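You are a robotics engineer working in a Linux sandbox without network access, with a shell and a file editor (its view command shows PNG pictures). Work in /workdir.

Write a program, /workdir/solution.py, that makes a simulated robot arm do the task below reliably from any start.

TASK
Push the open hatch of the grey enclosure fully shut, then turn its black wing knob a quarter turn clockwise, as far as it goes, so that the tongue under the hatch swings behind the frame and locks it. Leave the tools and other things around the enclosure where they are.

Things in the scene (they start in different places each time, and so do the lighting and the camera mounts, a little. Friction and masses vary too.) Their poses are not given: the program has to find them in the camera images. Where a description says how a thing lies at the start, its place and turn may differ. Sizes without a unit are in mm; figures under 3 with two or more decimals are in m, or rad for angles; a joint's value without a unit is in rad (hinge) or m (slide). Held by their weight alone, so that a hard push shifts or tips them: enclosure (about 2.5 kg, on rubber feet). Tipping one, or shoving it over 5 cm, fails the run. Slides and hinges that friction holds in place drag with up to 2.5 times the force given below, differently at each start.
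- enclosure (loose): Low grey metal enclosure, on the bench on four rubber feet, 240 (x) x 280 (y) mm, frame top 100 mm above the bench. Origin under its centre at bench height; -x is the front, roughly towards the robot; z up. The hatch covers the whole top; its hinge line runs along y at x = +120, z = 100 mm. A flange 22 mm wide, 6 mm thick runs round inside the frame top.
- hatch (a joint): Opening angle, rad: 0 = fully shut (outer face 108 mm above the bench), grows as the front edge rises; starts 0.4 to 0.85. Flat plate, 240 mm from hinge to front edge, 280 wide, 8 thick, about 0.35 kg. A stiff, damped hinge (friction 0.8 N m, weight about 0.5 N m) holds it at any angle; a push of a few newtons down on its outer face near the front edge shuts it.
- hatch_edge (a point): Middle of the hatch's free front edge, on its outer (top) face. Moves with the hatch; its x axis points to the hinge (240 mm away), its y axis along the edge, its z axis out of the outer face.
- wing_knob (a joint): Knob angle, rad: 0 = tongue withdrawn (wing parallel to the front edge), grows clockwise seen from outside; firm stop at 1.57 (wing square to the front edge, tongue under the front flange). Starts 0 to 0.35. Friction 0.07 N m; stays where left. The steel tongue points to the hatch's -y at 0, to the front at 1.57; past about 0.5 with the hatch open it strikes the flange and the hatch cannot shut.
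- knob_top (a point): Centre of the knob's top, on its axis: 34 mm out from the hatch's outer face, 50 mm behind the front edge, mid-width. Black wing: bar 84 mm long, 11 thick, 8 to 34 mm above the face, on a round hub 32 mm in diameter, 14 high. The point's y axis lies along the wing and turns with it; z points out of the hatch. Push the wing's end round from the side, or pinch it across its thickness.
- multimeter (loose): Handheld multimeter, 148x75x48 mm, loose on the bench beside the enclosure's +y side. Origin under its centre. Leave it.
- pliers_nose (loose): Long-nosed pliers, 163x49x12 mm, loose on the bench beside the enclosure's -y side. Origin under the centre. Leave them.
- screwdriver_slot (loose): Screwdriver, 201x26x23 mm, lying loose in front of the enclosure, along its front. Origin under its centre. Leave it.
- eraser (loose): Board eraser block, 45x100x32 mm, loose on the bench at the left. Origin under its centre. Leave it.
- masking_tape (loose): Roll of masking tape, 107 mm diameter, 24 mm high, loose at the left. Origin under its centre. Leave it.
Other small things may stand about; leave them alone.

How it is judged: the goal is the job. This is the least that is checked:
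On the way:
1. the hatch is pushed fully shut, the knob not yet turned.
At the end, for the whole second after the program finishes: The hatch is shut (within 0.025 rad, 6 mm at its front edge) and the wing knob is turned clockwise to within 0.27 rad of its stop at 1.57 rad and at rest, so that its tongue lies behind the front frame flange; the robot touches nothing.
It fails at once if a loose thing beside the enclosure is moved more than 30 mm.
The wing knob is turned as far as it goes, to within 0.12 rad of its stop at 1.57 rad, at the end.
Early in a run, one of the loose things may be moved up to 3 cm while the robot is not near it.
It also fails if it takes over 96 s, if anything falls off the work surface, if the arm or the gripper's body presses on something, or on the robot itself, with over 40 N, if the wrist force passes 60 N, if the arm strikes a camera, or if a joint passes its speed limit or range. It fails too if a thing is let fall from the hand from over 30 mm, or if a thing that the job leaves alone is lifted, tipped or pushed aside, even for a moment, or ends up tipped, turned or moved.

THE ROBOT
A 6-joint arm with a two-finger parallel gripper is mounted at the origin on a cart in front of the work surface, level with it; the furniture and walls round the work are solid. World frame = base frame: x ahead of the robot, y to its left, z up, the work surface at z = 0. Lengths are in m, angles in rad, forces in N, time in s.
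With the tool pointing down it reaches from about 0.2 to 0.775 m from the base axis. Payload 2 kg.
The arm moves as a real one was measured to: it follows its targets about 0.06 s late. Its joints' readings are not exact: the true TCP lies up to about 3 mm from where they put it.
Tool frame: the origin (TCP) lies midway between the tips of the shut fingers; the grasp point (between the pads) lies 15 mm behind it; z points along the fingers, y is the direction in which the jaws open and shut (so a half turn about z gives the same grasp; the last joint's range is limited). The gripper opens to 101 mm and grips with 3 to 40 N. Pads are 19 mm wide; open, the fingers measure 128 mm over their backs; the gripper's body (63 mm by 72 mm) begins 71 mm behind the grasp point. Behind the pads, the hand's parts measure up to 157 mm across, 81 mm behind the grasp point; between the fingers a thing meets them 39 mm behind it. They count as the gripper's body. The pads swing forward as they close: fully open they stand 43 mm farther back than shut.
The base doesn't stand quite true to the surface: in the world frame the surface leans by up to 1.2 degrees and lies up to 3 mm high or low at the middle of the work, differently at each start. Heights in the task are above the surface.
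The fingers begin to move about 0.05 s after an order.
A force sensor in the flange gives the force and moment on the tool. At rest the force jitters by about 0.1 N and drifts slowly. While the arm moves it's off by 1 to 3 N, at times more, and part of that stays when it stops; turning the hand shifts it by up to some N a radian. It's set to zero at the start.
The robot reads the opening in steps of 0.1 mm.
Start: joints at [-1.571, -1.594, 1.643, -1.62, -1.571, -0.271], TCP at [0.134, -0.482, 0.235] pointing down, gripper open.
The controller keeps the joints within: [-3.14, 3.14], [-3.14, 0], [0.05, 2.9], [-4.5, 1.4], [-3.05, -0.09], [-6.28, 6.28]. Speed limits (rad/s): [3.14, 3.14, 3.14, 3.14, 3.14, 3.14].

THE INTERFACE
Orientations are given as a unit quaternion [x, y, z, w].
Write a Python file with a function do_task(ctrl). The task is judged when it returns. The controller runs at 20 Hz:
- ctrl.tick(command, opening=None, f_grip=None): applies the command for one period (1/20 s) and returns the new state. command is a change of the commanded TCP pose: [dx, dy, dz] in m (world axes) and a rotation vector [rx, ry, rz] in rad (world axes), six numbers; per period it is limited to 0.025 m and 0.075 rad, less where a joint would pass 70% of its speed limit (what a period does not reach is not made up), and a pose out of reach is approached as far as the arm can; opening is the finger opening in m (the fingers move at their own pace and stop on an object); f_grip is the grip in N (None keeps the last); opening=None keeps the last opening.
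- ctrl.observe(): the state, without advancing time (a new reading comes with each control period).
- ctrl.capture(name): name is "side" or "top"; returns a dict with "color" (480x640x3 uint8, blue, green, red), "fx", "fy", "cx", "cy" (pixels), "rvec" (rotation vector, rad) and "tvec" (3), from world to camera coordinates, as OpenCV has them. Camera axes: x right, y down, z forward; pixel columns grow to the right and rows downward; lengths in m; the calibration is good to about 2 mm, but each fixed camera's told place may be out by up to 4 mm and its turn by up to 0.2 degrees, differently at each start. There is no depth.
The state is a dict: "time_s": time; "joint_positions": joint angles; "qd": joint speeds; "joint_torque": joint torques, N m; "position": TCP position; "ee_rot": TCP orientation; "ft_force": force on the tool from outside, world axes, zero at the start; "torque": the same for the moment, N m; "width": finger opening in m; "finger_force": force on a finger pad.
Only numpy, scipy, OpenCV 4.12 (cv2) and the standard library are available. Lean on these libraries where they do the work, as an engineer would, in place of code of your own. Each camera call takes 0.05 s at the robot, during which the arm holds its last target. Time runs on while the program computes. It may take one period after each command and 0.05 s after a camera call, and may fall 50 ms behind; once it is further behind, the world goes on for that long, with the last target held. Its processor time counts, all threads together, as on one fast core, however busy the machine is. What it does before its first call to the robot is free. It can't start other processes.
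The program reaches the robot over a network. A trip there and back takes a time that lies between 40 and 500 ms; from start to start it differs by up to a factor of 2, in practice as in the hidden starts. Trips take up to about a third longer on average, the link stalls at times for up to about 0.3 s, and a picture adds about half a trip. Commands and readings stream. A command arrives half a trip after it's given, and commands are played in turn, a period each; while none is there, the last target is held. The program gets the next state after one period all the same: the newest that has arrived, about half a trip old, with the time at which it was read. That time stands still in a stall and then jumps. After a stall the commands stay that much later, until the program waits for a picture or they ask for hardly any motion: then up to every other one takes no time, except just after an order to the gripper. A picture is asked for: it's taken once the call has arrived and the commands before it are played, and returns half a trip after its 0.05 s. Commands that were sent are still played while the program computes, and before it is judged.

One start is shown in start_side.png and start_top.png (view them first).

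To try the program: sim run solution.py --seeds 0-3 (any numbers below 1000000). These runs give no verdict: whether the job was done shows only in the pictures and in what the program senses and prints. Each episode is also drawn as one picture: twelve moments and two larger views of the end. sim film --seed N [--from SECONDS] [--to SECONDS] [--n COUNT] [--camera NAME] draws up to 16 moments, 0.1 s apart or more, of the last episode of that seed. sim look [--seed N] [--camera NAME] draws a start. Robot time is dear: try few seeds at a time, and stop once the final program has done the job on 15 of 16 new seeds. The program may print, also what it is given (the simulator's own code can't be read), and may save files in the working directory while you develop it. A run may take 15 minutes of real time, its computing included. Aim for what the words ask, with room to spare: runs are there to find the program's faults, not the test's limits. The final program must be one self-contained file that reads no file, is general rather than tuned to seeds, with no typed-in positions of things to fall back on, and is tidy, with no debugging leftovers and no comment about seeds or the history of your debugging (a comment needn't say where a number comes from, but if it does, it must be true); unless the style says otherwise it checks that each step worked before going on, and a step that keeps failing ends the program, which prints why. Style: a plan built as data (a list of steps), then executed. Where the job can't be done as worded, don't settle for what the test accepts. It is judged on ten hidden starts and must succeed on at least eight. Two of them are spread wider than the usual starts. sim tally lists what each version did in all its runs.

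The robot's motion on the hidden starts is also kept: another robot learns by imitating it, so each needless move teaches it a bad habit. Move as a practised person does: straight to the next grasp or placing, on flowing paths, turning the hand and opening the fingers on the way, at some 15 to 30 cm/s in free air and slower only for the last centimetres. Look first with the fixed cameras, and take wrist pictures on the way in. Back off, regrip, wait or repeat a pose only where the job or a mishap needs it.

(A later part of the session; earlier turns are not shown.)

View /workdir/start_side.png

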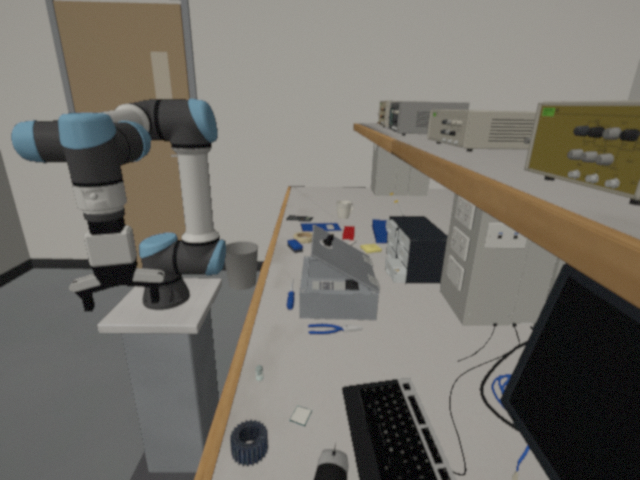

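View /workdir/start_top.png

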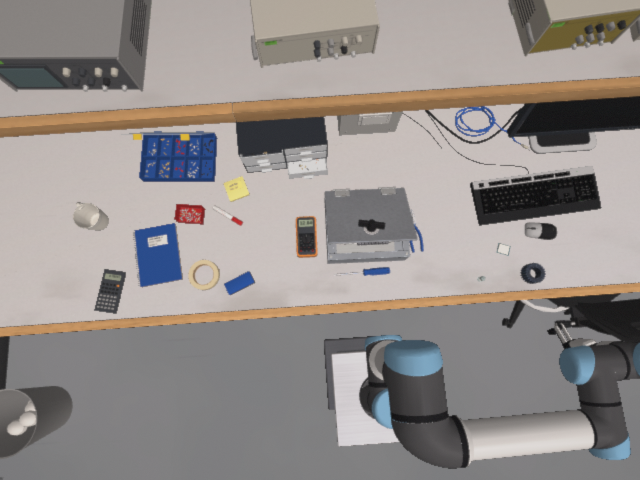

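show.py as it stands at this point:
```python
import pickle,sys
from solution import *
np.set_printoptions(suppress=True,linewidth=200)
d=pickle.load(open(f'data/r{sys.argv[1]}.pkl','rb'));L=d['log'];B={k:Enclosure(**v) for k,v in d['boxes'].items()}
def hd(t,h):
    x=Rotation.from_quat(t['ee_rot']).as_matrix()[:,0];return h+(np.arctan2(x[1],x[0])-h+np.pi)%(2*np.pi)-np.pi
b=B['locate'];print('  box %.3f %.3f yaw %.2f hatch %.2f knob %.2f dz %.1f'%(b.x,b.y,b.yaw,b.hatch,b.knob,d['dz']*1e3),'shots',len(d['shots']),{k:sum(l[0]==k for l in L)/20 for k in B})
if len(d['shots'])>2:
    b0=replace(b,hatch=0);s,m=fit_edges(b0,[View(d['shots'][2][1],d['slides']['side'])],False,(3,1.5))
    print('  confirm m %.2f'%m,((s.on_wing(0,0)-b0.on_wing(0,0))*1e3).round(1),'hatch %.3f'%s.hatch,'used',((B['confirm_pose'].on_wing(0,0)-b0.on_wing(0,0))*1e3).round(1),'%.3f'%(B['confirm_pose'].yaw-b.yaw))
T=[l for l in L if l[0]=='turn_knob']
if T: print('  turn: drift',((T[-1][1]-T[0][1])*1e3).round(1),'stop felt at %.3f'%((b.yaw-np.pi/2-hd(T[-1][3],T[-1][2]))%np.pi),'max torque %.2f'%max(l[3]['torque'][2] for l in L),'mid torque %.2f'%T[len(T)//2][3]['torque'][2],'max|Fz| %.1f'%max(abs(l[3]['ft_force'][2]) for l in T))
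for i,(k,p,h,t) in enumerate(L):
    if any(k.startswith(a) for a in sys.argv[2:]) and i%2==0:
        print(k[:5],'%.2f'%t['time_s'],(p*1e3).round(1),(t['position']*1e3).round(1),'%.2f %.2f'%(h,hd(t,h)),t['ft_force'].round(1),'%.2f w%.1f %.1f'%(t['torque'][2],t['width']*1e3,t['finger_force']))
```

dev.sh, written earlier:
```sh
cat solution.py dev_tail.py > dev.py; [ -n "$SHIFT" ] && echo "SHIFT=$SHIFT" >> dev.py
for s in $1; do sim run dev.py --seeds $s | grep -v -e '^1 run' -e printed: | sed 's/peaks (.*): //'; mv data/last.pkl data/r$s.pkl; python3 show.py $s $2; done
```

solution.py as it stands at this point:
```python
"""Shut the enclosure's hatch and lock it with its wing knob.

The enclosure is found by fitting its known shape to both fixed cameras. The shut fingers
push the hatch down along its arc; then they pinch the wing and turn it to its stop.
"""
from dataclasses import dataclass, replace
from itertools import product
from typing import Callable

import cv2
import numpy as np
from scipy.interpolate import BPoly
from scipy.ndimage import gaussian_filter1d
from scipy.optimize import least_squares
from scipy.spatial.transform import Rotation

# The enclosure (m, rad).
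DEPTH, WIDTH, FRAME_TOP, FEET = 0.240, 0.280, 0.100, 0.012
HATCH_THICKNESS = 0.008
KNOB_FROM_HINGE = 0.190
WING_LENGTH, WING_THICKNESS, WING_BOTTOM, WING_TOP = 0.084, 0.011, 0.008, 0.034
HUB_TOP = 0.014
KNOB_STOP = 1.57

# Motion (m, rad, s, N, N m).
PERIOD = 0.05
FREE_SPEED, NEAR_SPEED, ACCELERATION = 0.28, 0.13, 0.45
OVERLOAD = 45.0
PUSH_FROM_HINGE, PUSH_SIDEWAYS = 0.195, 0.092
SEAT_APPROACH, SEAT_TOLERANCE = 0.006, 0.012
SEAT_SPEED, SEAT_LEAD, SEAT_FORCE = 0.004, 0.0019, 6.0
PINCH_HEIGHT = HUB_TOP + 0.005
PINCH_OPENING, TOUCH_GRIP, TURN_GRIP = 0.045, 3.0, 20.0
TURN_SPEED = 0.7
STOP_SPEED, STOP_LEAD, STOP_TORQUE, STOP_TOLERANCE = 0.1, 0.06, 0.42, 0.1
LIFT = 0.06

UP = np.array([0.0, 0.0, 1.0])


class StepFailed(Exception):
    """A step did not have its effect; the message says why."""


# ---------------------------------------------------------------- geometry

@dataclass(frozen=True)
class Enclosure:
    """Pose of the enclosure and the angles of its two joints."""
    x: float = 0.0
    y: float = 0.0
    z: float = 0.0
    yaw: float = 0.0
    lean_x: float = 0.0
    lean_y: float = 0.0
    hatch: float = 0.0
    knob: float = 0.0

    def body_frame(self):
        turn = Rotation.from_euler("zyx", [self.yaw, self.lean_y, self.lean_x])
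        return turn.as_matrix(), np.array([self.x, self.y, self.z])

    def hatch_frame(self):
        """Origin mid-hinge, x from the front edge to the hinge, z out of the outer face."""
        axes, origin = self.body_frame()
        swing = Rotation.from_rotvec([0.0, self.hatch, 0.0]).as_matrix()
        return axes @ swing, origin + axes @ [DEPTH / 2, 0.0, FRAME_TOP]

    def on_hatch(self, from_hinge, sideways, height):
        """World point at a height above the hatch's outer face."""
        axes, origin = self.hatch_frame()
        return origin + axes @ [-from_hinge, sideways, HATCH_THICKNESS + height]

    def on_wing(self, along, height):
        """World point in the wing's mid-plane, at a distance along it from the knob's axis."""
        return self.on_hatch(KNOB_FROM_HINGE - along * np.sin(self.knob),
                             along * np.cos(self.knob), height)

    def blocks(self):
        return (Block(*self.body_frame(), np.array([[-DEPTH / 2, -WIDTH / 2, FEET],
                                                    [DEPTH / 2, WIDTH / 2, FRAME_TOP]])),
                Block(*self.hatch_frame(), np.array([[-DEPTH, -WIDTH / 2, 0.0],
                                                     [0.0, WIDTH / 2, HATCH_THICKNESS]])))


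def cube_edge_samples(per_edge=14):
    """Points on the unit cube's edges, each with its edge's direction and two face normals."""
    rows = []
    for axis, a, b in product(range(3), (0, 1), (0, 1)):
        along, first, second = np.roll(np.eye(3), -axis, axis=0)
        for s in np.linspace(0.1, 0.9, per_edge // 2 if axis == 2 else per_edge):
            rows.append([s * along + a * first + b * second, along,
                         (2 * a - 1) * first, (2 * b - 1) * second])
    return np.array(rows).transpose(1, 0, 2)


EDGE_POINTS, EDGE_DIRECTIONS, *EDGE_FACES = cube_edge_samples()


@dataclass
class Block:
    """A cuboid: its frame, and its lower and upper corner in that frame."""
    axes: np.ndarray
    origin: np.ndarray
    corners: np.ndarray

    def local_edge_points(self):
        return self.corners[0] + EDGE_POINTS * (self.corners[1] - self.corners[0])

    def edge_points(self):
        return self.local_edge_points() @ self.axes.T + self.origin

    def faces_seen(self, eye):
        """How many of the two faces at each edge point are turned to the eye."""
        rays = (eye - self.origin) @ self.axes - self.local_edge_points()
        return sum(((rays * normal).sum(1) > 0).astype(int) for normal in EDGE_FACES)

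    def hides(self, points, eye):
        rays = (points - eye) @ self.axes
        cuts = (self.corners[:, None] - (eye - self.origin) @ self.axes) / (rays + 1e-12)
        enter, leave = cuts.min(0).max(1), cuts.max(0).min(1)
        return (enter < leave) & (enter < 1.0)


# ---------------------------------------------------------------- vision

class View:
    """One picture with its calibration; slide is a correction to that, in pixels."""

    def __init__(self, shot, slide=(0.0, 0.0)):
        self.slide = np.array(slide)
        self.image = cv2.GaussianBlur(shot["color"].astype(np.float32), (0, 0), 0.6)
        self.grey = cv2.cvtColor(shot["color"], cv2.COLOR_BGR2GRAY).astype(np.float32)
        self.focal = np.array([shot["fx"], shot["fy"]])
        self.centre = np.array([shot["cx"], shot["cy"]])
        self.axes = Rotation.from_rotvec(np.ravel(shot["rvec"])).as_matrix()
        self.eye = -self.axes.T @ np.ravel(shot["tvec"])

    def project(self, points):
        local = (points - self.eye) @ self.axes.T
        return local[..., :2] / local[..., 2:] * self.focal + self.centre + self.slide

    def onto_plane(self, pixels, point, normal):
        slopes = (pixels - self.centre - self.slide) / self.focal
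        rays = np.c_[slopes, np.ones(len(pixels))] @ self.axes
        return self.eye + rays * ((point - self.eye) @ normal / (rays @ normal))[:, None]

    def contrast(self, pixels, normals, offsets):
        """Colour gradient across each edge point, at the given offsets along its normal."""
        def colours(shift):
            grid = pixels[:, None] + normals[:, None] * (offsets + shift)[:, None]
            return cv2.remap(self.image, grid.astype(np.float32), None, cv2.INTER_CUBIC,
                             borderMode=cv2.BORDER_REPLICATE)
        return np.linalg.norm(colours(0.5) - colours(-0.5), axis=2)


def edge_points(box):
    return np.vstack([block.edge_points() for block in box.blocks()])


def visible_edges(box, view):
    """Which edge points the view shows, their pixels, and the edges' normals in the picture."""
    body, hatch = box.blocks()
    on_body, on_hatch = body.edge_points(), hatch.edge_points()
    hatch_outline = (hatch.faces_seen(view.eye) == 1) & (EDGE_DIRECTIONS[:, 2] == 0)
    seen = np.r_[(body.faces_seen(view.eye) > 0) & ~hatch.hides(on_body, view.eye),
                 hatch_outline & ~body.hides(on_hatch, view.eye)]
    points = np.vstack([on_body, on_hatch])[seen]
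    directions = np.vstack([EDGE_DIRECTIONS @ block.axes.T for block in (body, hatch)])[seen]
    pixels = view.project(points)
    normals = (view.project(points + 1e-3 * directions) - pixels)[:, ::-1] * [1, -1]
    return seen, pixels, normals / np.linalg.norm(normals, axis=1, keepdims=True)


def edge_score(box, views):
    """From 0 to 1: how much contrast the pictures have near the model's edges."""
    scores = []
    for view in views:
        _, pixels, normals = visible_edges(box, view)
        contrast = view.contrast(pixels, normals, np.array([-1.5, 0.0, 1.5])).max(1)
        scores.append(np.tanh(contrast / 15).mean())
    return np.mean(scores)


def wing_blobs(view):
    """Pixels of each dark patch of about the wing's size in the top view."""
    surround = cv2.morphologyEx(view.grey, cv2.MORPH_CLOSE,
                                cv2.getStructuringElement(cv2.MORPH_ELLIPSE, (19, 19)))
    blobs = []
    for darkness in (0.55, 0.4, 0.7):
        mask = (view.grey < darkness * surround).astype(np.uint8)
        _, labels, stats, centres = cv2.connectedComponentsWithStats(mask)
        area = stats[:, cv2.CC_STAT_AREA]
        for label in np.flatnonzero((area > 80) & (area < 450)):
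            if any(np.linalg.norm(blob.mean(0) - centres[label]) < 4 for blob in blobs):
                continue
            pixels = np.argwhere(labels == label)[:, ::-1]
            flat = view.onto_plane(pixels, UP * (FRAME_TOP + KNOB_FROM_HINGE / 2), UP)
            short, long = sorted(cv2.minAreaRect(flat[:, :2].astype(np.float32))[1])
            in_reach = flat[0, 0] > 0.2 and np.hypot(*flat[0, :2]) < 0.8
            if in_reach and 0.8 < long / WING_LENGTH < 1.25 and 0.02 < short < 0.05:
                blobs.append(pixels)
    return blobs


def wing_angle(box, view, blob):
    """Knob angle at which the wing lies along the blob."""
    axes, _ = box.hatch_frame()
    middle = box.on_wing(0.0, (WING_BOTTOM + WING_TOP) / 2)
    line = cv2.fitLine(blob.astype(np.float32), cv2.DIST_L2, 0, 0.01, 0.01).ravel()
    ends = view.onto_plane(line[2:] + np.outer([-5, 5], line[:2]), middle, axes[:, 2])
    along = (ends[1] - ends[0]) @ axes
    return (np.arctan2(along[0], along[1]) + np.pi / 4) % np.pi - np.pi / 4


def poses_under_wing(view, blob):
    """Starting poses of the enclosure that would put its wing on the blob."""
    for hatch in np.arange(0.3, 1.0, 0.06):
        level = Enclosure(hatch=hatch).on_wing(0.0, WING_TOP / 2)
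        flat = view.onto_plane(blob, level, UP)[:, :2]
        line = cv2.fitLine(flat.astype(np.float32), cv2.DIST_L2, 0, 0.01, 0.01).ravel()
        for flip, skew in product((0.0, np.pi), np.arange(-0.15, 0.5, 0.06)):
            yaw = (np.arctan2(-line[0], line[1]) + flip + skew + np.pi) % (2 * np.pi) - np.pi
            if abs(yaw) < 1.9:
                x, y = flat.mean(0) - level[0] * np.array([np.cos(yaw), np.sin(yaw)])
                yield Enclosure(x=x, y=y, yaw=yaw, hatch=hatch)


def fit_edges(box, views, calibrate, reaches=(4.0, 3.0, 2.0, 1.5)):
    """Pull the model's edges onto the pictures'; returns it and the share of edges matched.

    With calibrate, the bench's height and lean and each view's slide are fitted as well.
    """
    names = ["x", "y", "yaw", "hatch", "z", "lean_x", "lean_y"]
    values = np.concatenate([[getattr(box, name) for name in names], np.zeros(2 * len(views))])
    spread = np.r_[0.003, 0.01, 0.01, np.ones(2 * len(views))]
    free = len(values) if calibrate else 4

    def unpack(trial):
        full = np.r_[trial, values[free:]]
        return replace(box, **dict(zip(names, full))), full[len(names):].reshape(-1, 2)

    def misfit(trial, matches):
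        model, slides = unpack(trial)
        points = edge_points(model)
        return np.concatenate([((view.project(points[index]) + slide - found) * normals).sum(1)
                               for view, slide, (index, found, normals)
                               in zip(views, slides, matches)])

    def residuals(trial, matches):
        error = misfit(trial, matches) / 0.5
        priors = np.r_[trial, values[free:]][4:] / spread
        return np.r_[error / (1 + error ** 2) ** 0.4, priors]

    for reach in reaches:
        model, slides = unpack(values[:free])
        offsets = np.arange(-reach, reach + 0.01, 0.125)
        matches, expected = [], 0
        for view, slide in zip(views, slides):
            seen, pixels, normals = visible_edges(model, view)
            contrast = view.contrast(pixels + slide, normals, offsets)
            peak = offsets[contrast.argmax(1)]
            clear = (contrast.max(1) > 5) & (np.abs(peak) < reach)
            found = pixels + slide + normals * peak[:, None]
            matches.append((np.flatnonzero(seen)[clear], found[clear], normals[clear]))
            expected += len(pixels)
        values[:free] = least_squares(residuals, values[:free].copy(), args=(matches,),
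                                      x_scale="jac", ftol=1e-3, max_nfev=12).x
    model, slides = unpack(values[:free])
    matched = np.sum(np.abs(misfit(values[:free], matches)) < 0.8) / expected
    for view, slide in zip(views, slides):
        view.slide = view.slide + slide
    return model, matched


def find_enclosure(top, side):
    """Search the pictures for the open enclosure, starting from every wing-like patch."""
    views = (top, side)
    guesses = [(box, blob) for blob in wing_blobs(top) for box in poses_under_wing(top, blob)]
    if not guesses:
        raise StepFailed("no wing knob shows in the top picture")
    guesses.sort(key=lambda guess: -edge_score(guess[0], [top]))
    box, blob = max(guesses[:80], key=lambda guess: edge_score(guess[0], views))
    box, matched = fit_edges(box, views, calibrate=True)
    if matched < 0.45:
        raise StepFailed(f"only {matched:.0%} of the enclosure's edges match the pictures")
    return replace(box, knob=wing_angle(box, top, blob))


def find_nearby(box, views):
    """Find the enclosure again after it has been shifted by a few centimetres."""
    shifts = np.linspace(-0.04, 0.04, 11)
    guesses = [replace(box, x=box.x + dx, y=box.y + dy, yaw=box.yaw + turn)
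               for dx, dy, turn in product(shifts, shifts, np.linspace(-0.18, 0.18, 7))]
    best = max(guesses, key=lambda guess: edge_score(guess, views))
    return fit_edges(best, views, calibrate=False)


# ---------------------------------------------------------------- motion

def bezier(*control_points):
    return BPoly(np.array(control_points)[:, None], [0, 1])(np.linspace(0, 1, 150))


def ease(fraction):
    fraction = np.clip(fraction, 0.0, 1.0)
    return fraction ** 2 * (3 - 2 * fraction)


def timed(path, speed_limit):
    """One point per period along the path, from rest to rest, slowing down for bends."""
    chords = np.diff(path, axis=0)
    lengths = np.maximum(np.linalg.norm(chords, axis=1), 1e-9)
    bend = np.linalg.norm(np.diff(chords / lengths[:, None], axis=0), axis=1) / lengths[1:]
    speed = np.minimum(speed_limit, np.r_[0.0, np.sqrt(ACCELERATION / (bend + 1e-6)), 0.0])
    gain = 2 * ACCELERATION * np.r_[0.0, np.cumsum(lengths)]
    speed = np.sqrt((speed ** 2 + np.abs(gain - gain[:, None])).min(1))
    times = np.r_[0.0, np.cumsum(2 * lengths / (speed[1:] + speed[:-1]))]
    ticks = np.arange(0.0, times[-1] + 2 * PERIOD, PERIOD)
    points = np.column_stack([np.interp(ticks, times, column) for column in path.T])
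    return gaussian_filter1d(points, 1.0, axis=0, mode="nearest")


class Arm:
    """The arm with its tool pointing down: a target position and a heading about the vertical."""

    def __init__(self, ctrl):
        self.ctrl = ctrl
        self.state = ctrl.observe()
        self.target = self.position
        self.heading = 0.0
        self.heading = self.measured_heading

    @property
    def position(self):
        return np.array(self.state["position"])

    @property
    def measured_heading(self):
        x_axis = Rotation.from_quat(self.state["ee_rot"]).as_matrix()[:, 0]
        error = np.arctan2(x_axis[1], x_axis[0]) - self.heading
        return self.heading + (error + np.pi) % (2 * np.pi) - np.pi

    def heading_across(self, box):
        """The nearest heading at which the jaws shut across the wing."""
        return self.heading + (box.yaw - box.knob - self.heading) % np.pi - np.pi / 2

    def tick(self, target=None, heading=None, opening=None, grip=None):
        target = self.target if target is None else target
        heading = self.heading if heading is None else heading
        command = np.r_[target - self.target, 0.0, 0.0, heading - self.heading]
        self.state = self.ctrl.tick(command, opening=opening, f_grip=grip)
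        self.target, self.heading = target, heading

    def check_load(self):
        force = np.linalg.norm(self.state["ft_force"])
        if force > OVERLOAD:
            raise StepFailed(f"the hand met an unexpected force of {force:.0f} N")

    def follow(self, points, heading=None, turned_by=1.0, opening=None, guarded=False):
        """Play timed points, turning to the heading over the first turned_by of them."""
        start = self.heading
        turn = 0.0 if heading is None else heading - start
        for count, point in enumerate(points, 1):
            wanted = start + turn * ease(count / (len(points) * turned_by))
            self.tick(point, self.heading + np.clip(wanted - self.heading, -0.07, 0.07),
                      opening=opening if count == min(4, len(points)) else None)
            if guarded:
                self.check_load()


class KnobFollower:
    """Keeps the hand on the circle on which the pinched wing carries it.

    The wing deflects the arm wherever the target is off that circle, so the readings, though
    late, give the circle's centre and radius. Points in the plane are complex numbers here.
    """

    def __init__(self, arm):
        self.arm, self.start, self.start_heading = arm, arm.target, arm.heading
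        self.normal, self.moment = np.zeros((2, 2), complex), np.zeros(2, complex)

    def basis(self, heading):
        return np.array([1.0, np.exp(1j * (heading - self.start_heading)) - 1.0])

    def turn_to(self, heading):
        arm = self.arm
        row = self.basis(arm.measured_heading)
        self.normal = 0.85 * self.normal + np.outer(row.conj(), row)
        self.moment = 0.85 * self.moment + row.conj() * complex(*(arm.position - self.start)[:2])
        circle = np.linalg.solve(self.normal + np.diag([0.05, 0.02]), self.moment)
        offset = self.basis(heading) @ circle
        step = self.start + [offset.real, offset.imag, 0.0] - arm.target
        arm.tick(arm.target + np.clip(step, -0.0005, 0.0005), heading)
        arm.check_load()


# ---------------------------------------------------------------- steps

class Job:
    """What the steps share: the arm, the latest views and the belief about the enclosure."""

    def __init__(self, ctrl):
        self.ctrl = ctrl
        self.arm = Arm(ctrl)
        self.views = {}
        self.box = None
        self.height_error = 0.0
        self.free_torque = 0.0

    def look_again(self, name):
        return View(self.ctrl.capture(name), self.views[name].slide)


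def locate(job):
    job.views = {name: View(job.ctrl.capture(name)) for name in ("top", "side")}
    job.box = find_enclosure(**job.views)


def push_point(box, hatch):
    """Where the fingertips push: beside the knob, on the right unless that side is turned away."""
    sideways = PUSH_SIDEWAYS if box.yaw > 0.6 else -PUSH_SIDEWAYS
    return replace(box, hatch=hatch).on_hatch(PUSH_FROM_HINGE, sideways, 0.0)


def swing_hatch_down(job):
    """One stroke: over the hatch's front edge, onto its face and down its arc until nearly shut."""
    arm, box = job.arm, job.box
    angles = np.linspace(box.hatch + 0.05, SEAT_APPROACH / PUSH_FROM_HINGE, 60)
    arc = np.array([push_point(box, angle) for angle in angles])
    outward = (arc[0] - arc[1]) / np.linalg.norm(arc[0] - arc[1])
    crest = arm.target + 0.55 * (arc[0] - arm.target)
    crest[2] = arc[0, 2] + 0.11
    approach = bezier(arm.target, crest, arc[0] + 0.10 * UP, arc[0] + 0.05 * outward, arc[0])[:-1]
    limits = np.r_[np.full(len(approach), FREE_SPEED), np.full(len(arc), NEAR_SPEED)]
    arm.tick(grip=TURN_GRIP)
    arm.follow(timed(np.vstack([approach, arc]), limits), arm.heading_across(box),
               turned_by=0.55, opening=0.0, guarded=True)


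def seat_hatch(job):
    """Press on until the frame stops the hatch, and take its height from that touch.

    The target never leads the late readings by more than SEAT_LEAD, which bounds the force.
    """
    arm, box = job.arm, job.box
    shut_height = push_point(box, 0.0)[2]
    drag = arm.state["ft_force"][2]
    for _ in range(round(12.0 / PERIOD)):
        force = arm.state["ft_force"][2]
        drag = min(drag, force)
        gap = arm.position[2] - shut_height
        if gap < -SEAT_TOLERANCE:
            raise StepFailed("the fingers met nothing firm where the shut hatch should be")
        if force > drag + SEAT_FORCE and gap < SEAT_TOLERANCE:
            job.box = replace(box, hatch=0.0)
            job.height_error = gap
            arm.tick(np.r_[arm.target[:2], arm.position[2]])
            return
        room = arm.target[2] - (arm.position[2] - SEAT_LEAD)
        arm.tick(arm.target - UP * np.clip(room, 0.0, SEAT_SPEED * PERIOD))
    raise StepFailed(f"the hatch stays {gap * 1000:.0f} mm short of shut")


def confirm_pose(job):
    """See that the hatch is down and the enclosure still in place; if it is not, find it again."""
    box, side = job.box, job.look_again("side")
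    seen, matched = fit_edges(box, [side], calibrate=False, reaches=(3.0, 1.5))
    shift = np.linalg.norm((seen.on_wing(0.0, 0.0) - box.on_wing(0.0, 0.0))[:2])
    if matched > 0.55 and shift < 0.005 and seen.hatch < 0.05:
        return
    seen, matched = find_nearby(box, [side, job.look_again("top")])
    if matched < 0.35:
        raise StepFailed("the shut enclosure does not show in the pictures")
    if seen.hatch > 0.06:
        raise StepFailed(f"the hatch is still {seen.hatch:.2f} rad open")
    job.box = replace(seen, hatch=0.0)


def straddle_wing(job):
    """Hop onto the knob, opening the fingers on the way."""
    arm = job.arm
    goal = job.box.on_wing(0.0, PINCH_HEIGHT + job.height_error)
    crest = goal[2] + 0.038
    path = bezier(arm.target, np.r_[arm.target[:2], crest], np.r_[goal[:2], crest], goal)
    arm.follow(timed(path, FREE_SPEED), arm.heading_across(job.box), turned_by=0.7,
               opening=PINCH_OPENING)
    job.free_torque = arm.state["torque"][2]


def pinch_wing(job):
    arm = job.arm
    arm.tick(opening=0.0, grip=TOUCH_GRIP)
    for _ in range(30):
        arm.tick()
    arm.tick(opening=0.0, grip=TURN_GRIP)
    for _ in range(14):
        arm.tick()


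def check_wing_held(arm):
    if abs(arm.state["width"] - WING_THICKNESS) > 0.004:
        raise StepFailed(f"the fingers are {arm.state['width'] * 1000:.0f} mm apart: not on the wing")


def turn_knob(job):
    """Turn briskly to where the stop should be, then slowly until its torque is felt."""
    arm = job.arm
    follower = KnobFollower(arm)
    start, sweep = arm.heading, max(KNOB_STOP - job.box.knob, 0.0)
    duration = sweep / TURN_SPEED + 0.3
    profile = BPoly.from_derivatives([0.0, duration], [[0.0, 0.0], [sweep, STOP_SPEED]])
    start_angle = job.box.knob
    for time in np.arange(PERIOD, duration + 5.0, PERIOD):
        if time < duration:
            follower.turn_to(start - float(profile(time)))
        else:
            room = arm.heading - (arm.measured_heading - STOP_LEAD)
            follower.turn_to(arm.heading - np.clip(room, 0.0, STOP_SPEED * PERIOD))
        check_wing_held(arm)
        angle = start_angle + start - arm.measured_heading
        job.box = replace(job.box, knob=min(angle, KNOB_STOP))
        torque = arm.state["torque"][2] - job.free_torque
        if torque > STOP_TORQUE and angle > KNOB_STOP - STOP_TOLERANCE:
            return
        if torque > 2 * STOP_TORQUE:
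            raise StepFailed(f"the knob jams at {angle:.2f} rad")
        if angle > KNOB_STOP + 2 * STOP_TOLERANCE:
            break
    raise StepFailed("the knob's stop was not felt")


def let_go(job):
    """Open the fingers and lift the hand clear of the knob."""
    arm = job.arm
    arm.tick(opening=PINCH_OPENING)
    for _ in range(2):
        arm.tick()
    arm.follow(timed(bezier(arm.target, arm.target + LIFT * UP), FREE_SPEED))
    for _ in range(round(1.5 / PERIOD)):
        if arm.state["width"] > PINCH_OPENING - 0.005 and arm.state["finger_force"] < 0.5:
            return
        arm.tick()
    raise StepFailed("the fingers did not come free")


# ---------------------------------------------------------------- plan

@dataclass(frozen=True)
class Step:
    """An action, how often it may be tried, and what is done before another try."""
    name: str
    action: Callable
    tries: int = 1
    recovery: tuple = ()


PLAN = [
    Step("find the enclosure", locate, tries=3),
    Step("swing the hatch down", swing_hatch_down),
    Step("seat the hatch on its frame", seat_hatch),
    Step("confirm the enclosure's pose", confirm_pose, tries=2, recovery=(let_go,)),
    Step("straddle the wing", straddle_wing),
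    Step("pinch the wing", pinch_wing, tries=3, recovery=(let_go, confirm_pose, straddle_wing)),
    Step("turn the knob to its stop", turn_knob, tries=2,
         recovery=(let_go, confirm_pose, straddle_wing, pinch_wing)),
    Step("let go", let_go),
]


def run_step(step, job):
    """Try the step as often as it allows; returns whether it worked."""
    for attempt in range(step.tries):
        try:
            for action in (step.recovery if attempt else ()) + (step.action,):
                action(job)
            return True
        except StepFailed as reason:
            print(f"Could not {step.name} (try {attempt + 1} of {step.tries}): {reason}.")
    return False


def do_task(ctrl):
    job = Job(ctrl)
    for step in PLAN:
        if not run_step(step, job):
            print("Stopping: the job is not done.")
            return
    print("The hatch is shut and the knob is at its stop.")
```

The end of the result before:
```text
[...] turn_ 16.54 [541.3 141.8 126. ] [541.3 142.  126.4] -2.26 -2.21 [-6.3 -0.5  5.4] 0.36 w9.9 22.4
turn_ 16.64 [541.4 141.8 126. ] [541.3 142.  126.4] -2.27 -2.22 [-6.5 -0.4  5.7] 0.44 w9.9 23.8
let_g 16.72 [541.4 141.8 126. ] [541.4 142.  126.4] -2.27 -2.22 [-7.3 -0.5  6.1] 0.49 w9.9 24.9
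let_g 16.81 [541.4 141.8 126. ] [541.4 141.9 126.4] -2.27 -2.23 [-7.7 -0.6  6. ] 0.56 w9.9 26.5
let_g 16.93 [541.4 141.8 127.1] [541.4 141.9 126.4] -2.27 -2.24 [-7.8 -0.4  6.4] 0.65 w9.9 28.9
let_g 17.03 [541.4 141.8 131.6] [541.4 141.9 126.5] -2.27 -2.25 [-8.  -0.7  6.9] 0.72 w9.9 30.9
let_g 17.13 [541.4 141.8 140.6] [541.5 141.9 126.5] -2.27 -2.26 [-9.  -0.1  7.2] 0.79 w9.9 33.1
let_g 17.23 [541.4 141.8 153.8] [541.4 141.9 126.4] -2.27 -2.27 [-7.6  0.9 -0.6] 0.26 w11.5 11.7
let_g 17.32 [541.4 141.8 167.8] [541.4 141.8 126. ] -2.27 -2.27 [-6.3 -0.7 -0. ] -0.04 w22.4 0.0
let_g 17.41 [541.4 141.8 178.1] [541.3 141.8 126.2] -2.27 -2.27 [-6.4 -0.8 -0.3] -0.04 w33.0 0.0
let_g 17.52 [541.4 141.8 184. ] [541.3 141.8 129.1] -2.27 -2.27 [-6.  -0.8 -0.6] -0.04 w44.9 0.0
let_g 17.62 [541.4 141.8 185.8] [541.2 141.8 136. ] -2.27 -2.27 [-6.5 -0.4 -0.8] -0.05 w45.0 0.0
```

```bash
cd /workdir; python3 - <<'E'
s=open('solution.py').read()
def rep(a,b):
    global s
    assert s.count(a)==1,a
    s=s.replace(a,b)
a=s.index('def pinch_wing');b=s.index('def turn_knob')
s=s[:a]+'''def check_wing_held(arm):
    width = arm.state["width"]
    if abs(width - WING_THICKNESS) > 0.004:
        raise StepFailed(f"the fingers are {width * 1000:.0f} mm apart, so not on the wing")


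def pinch_wing(job):
    """Close lightly until a finger meets the wing, centre the hand on it, then grip."""
    arm = job.arm
    arm.tick(opening=0.0, grip=TOUCH_GRIP)
    arm.wait_until(lambda state: state["finger_force"] > TOUCH_GRIP / 2,
                   "the fingers closed on nothing")
    job.free_torque = arm.state["torque"][2]
    jaw_axis = np.array([-np.sin(arm.heading), np.cos(arm.heading), 0.0])
    deflection = (arm.position - arm.target) @ jaw_axis
    slack = max(arm.state["width"] - WING_THICKNESS, 0.0) / 2
    if slack > PINCH_OFFSET_LIMIT:
        raise StepFailed(f"the fingers stopped {slack * 1000:.0f} mm off the expected wing")
    if slack > 0.0:
        centre = arm.target + (deflection + np.sign(deflection) * slack) * jaw_axis
        arm.follow(timed(bezier(arm.target, centre), NEAR_SPEED))
    arm.tick(opening=0.0, grip=TURN_GRIP)
    arm.wait_until(lambda state: state["finger_force"] > TURN_GRIP / 2, "the grip did not hold")
    check_wing_held(arm)


'''+s[b:]
rep('''               opening=PINCH_OPENING)
    job.free_torque = arm.state["torque"][2]
''','''               opening=PINCH_OPENING, guarded=True)
''')
rep("PINCH_HEIGHT = HUB_TOP + 0.005","PINCH_HEIGHT, PINCH_OFFSET_LIMIT = HUB_TOP + 0.005, 0.016")
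rep('''    def check_load(self):''','''    def wait_until(self, condition, failure, timeout=2.5):
        for _ in range(round(timeout / PERIOD)):
            if condition(self.state):
                return
            self.tick()
        raise StepFailed(failure)

    def check_load(self):''')
a=s.index('    for _ in range(round(1.5 / PERIOD)):');b=s.index('\n\n# ---------------------------------------------------------------- plan')
s=s[:a]+'''    arm.wait_until(lambda state: state["width"] > PINCH_OPENING - 0.005
                   and state["finger_force"] < 0.5, "the fingers did not come free")
'''+s[b:]
rep('''    hatch_outline = (hatch.faces_seen(view.eye) == 1) & (EDGE_DIRECTIONS[:, 2] == 0)
    seen = np.r_[(body.faces_seen(view.eye) > 0) & ~hatch.hides(on_body, view.eye),
                 hatch_outline & ~body.hides(on_hatch, view.eye)]
''','''    of_body, upper = body.faces_seen(view.eye) > 0, EDGE_POINTS[:, 2] == 1
    if box.hatch < 0.1:  # The seam under a shut hatch does not show.
        of_body, of_hatch = of_body & ~upper, upper
    else:
        of_hatch = (hatch.faces_seen(view.eye) == 1) & (EDGE_DIRECTIONS[:, 2] == 0)
    seen = np.r_[of_body & ~hatch.hides(on_body, view.eye),
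                 of_hatch & ~body.hides(on_hatch, view.eye)]
''')
rep("SEAT_TOLERANCE = 0.006,","SEAT_TOLERANCE = 0.007,")
rep('''    drag = arm.state["ft_force"][2]
''','''    start_height, drag = arm.target[2], arm.state["ft_force"][2]
''')
rep("(arm.position[2] - SEAT_LEAD)","(min(arm.position[2], start_height) - SEAT_LEAD)")
rep("(arm.measured_heading - STOP_LEAD)","(min(arm.measured_heading, start - sweep) - STOP_LEAD)")
rep('''        self.heading = 0.0
        self.heading = self.measured_heading
''','''        self.heading = heading_of(self.state["ee_rot"])
''')
rep('''        x_axis = Rotation.from_quat(self.state["ee_rot"]).as_matrix()[:, 0]
        error = np.arctan2(x_axis[1], x_axis[0]) - self.heading
''','''        error = heading_of(self.state["ee_rot"]) - self.heading
''')
rep('''class Arm:''','''def heading_of(quaternion):
    x_axis = Rotation.from_quat(quaternion).as_matrix()[:, 0]
    return np.arctan2(x_axis[1], x_axis[0])


class Arm:''')
open('solution.py','w').write(s)
E
python3 show.py 3; python3 show.py 1; bash dev.sh 4 pinch; bash dev.sh "7 10 14"
```

```text
  box 0.525 -0.132 yaw 0.01 hatch 0.52 knob 0.23 dz -2.9 shots 3 {'locate': 0.0, 'swing_hatch_down': 3.5, 'seat_hatch': 3.45, 'confirm_pose': 0.0, 'straddle_wing': 1.35, 'pinch_wing': 2.3, 'turn_knob': 3.35, 'let_go': 1.0}
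  confirm m 0.75 [-1.4 -0.1 -0.1] hatch -0.000 used [0. 0. 0.] 0.000
  turn: drift [-2.5  2.6  0. ] stop felt at 1.605 max torque 0.79 mid torque 0.21 max|Fz| 12.3
  box 0.573 0.201 yaw 0.97 hatch 0.48 knob 0.13 dz 2.3 shots 3 {'locate': 0.0, 'swing_hatch_down': 4.65, 'seat_hatch': 2.4, 'confirm_pose': 0.0, 'straddle_wing': 1.3, 'pinch_wing': 2.3, 'turn_knob': 3.75, 'let_go': 1.0}
  confirm m 0.82 [ 0.6 -0.4 -0.9] hatch -0.005 used [0. 0. 0.] 0.000
  turn: drift [ 5.5 -0.6  0. ] stop felt at 1.621 max torque 0.83 mid torque 0.12 max|Fz| 9.8
seed 4: ran (15.45 s, 0.38 s of it while the program computed)
  {'wrist_N': 26.56, 'joint_speed': 0.42}
    The hatch is shut and the knob is at its stop.
seed 4 drawn, picture: /workdir/pics/film_29_4.png
  box 0.558 -0.056 yaw -0.47 hatch 0.84 knob 0.34 dz 4.6 shots 3 {'locate': 0.0, 'swing_hatch_down': 4.25, 'seat_hatch': 1.4, 'confirm_pose': 0.0, 'straddle_wing': 1.35, 'pinch_wing': 1.25, 'turn_knob': 2.85, 'let_go': 1.0}
  confirm m 0.79 [-0.2 -1.3  1.2] hatch 0.006 used [0. 0. 0.] 0.000
  turn: drift [ 0.1 -0.3  0. ] stop felt at 1.611 max torque 0.78 mid torque 0.20 max|Fz| 12.6
pinch 8.78 [497.  -23.  130.5] [495.2 -26.  141.1] -2.38 -2.38 [0.6 6.  0.9] 0.01 w45.0 0.0
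pinch 8.88 [497.  -23.  130.5] [496.6 -23.6 134.8] -2.38 -2.38 [0.6 5.5 0.3] 0.01 w45.0 0.0
pinch 8.96 [497.  -23.  130.5] [496.9 -23.  131.6] -2.38 -2.38 [ 0.6  5.3 -0. ] 0.01 w45.0 0.0
pinch 9.07 [497.  -23.  130.5] [496.9 -23.  130.5] -2.38 -2.38 [0.2 5.1 0.1] 0.00 w45.0 0.0
pinch 9.18 [497.  -23.  130.5] [497.  -23.  130.5] -2.38 -2.38 [0.3 5.3 0.2] 0.01 w36.9 0.0
pinch 9.26 [497.  -23.  130.5] [497.  -23.  130.5] -2.38 -2.38 [0.1 5.3 0.5] 0.02 w26.3 0.0
pinch 9.38 [497.  -23.  130.5] [497.4 -23.5 130.8] -2.38 -2.38 [ 4.3  1.1 -1.2] 0.04 w14.4 2.9
pinch 9.47 [497.5 -23.6 130.5] [497.5 -23.5 130.8] -2.38 -2.38 [ 4.1  1.6 -0.4] 0.04 w14.4 2.8
pinch 9.58 [498.4 -24.6 130.5] [497.5 -23.5 130.8] -2.38 -2.38 [ 4.2  1.6 -0.4] 0.04 w14.4 2.7
pinch 9.68 [498.6 -24.7 130.5] [497.5 -23.5 130.8] -2.38 -2.38 [ 4.1  1.8 -0.4] 0.05 w14.4 2.7
pinch 9.78 [498.6 -24.7 130.5] [497.6 -23.7 130.8] -2.38 -2.38 [3.8 1.5 0. ] 0.04 w14.2 2.7
pinch 9.86 [498.6 -24.7 130.5] [498.1 -24.2 130.8] -2.38 -2.38 [3.2 1.2 2.1] 0.03 w12.7 2.5
pinch 9.97 [498.6 -24.7 130.5] [498.9 -25.  131.1] -2.38 -2.38 [-2.3  4.4  9.4] 0.08 w9.8 23.1
seed 7: ran (19.22 s, 0.48 s of it while the program computed)
  {'wrist_N': 33.86, 'joint_speed': 0.4}
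    The hatch is shut and the knob is at its stop.
seed 7 drawn, picture: /workdir/pics/film_30_7.png
  box 0.502 0.110 yaw -0.37 hatch 0.84 knob 0.33 dz 0.7 shots 3 {'locate': 0.0, 'swing_hatch_down': 4.55, 'seat_hatch': 2.85, 'confirm_pose': 0.0, 'straddle_wing': 1.35, 'pinch_wing': 1.8, 'turn_knob': 3.35, 'let_go': 1.0}
  confirm m 0.70 [-0.3 -0.2 -1.5] hatch -0.008 used [0. 0. 0.] 0.000
  turn: drift [0.1 0.3 0. ] stop felt at 1.636 max torque 0.84 mid torque 0.14 max|Fz| 16.3
seed 10: ran (16.62 s, 0.39 s of it while the program computed)
  {'wrist_N': 26.82, 'joint_speed': 0.46}
    The hatch is shut and the knob is at its stop.
seed 10 drawn, picture: /workdir/pics/film_31_10.png
  box 0.596 -0.071 yaw -0.56 hatch 0.48 knob 0.28 dz 0.4 shots 3 {'locate': 0.0, 'swing_hatch_down': 3.65, 'seat_hatch': 2.5, 'confirm_pose': 0.0, 'straddle_wing': 1.35, 'pinch_wing': 1.35, 'turn_knob': 3.15, 'let_go': 1.0}
  confirm m 0.84 [-0.5 -1.1  0. ] hatch 0.000 used [0. 0. 0.] 0.000
  turn: drift [ 0.3 -5.   0. ] stop felt at 1.619 max torque 0.77 mid torque 0.03 max|Fz| 13.2
seed 14: ran (16.6 s, 0.28 s of it while the program computed)
  {'wrist_N': 34.65, 'joint_speed': 0.28}
    The hatch is shut and the knob is at its stop.
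seed 14 drawn, picture: /workdir/pics/film_32_14.png
  box 0.514 0.075 yaw 0.61 hatch 0.54 knob 0.22 dz 1.3 shots 3 {'locate': 0.0, 'swing_hatch_down': 4.35, 'seat_hatch': 2.15, 'confirm_pose': 0.0, 'straddle_wing': 1.35, 'pinch_wing': 1.35, 'turn_knob': 2.9, 'let_go': 1.0}
  confirm m 0.89 [-0.7 -0.7 -1.3] hatch -0.007 used [0. 0. 0.] 0.000
  turn: drift [ 6.7 -2.   0. ] stop felt at 1.594 max torque 0.70 mid torque 0.20 max|Fz| 10.9
```

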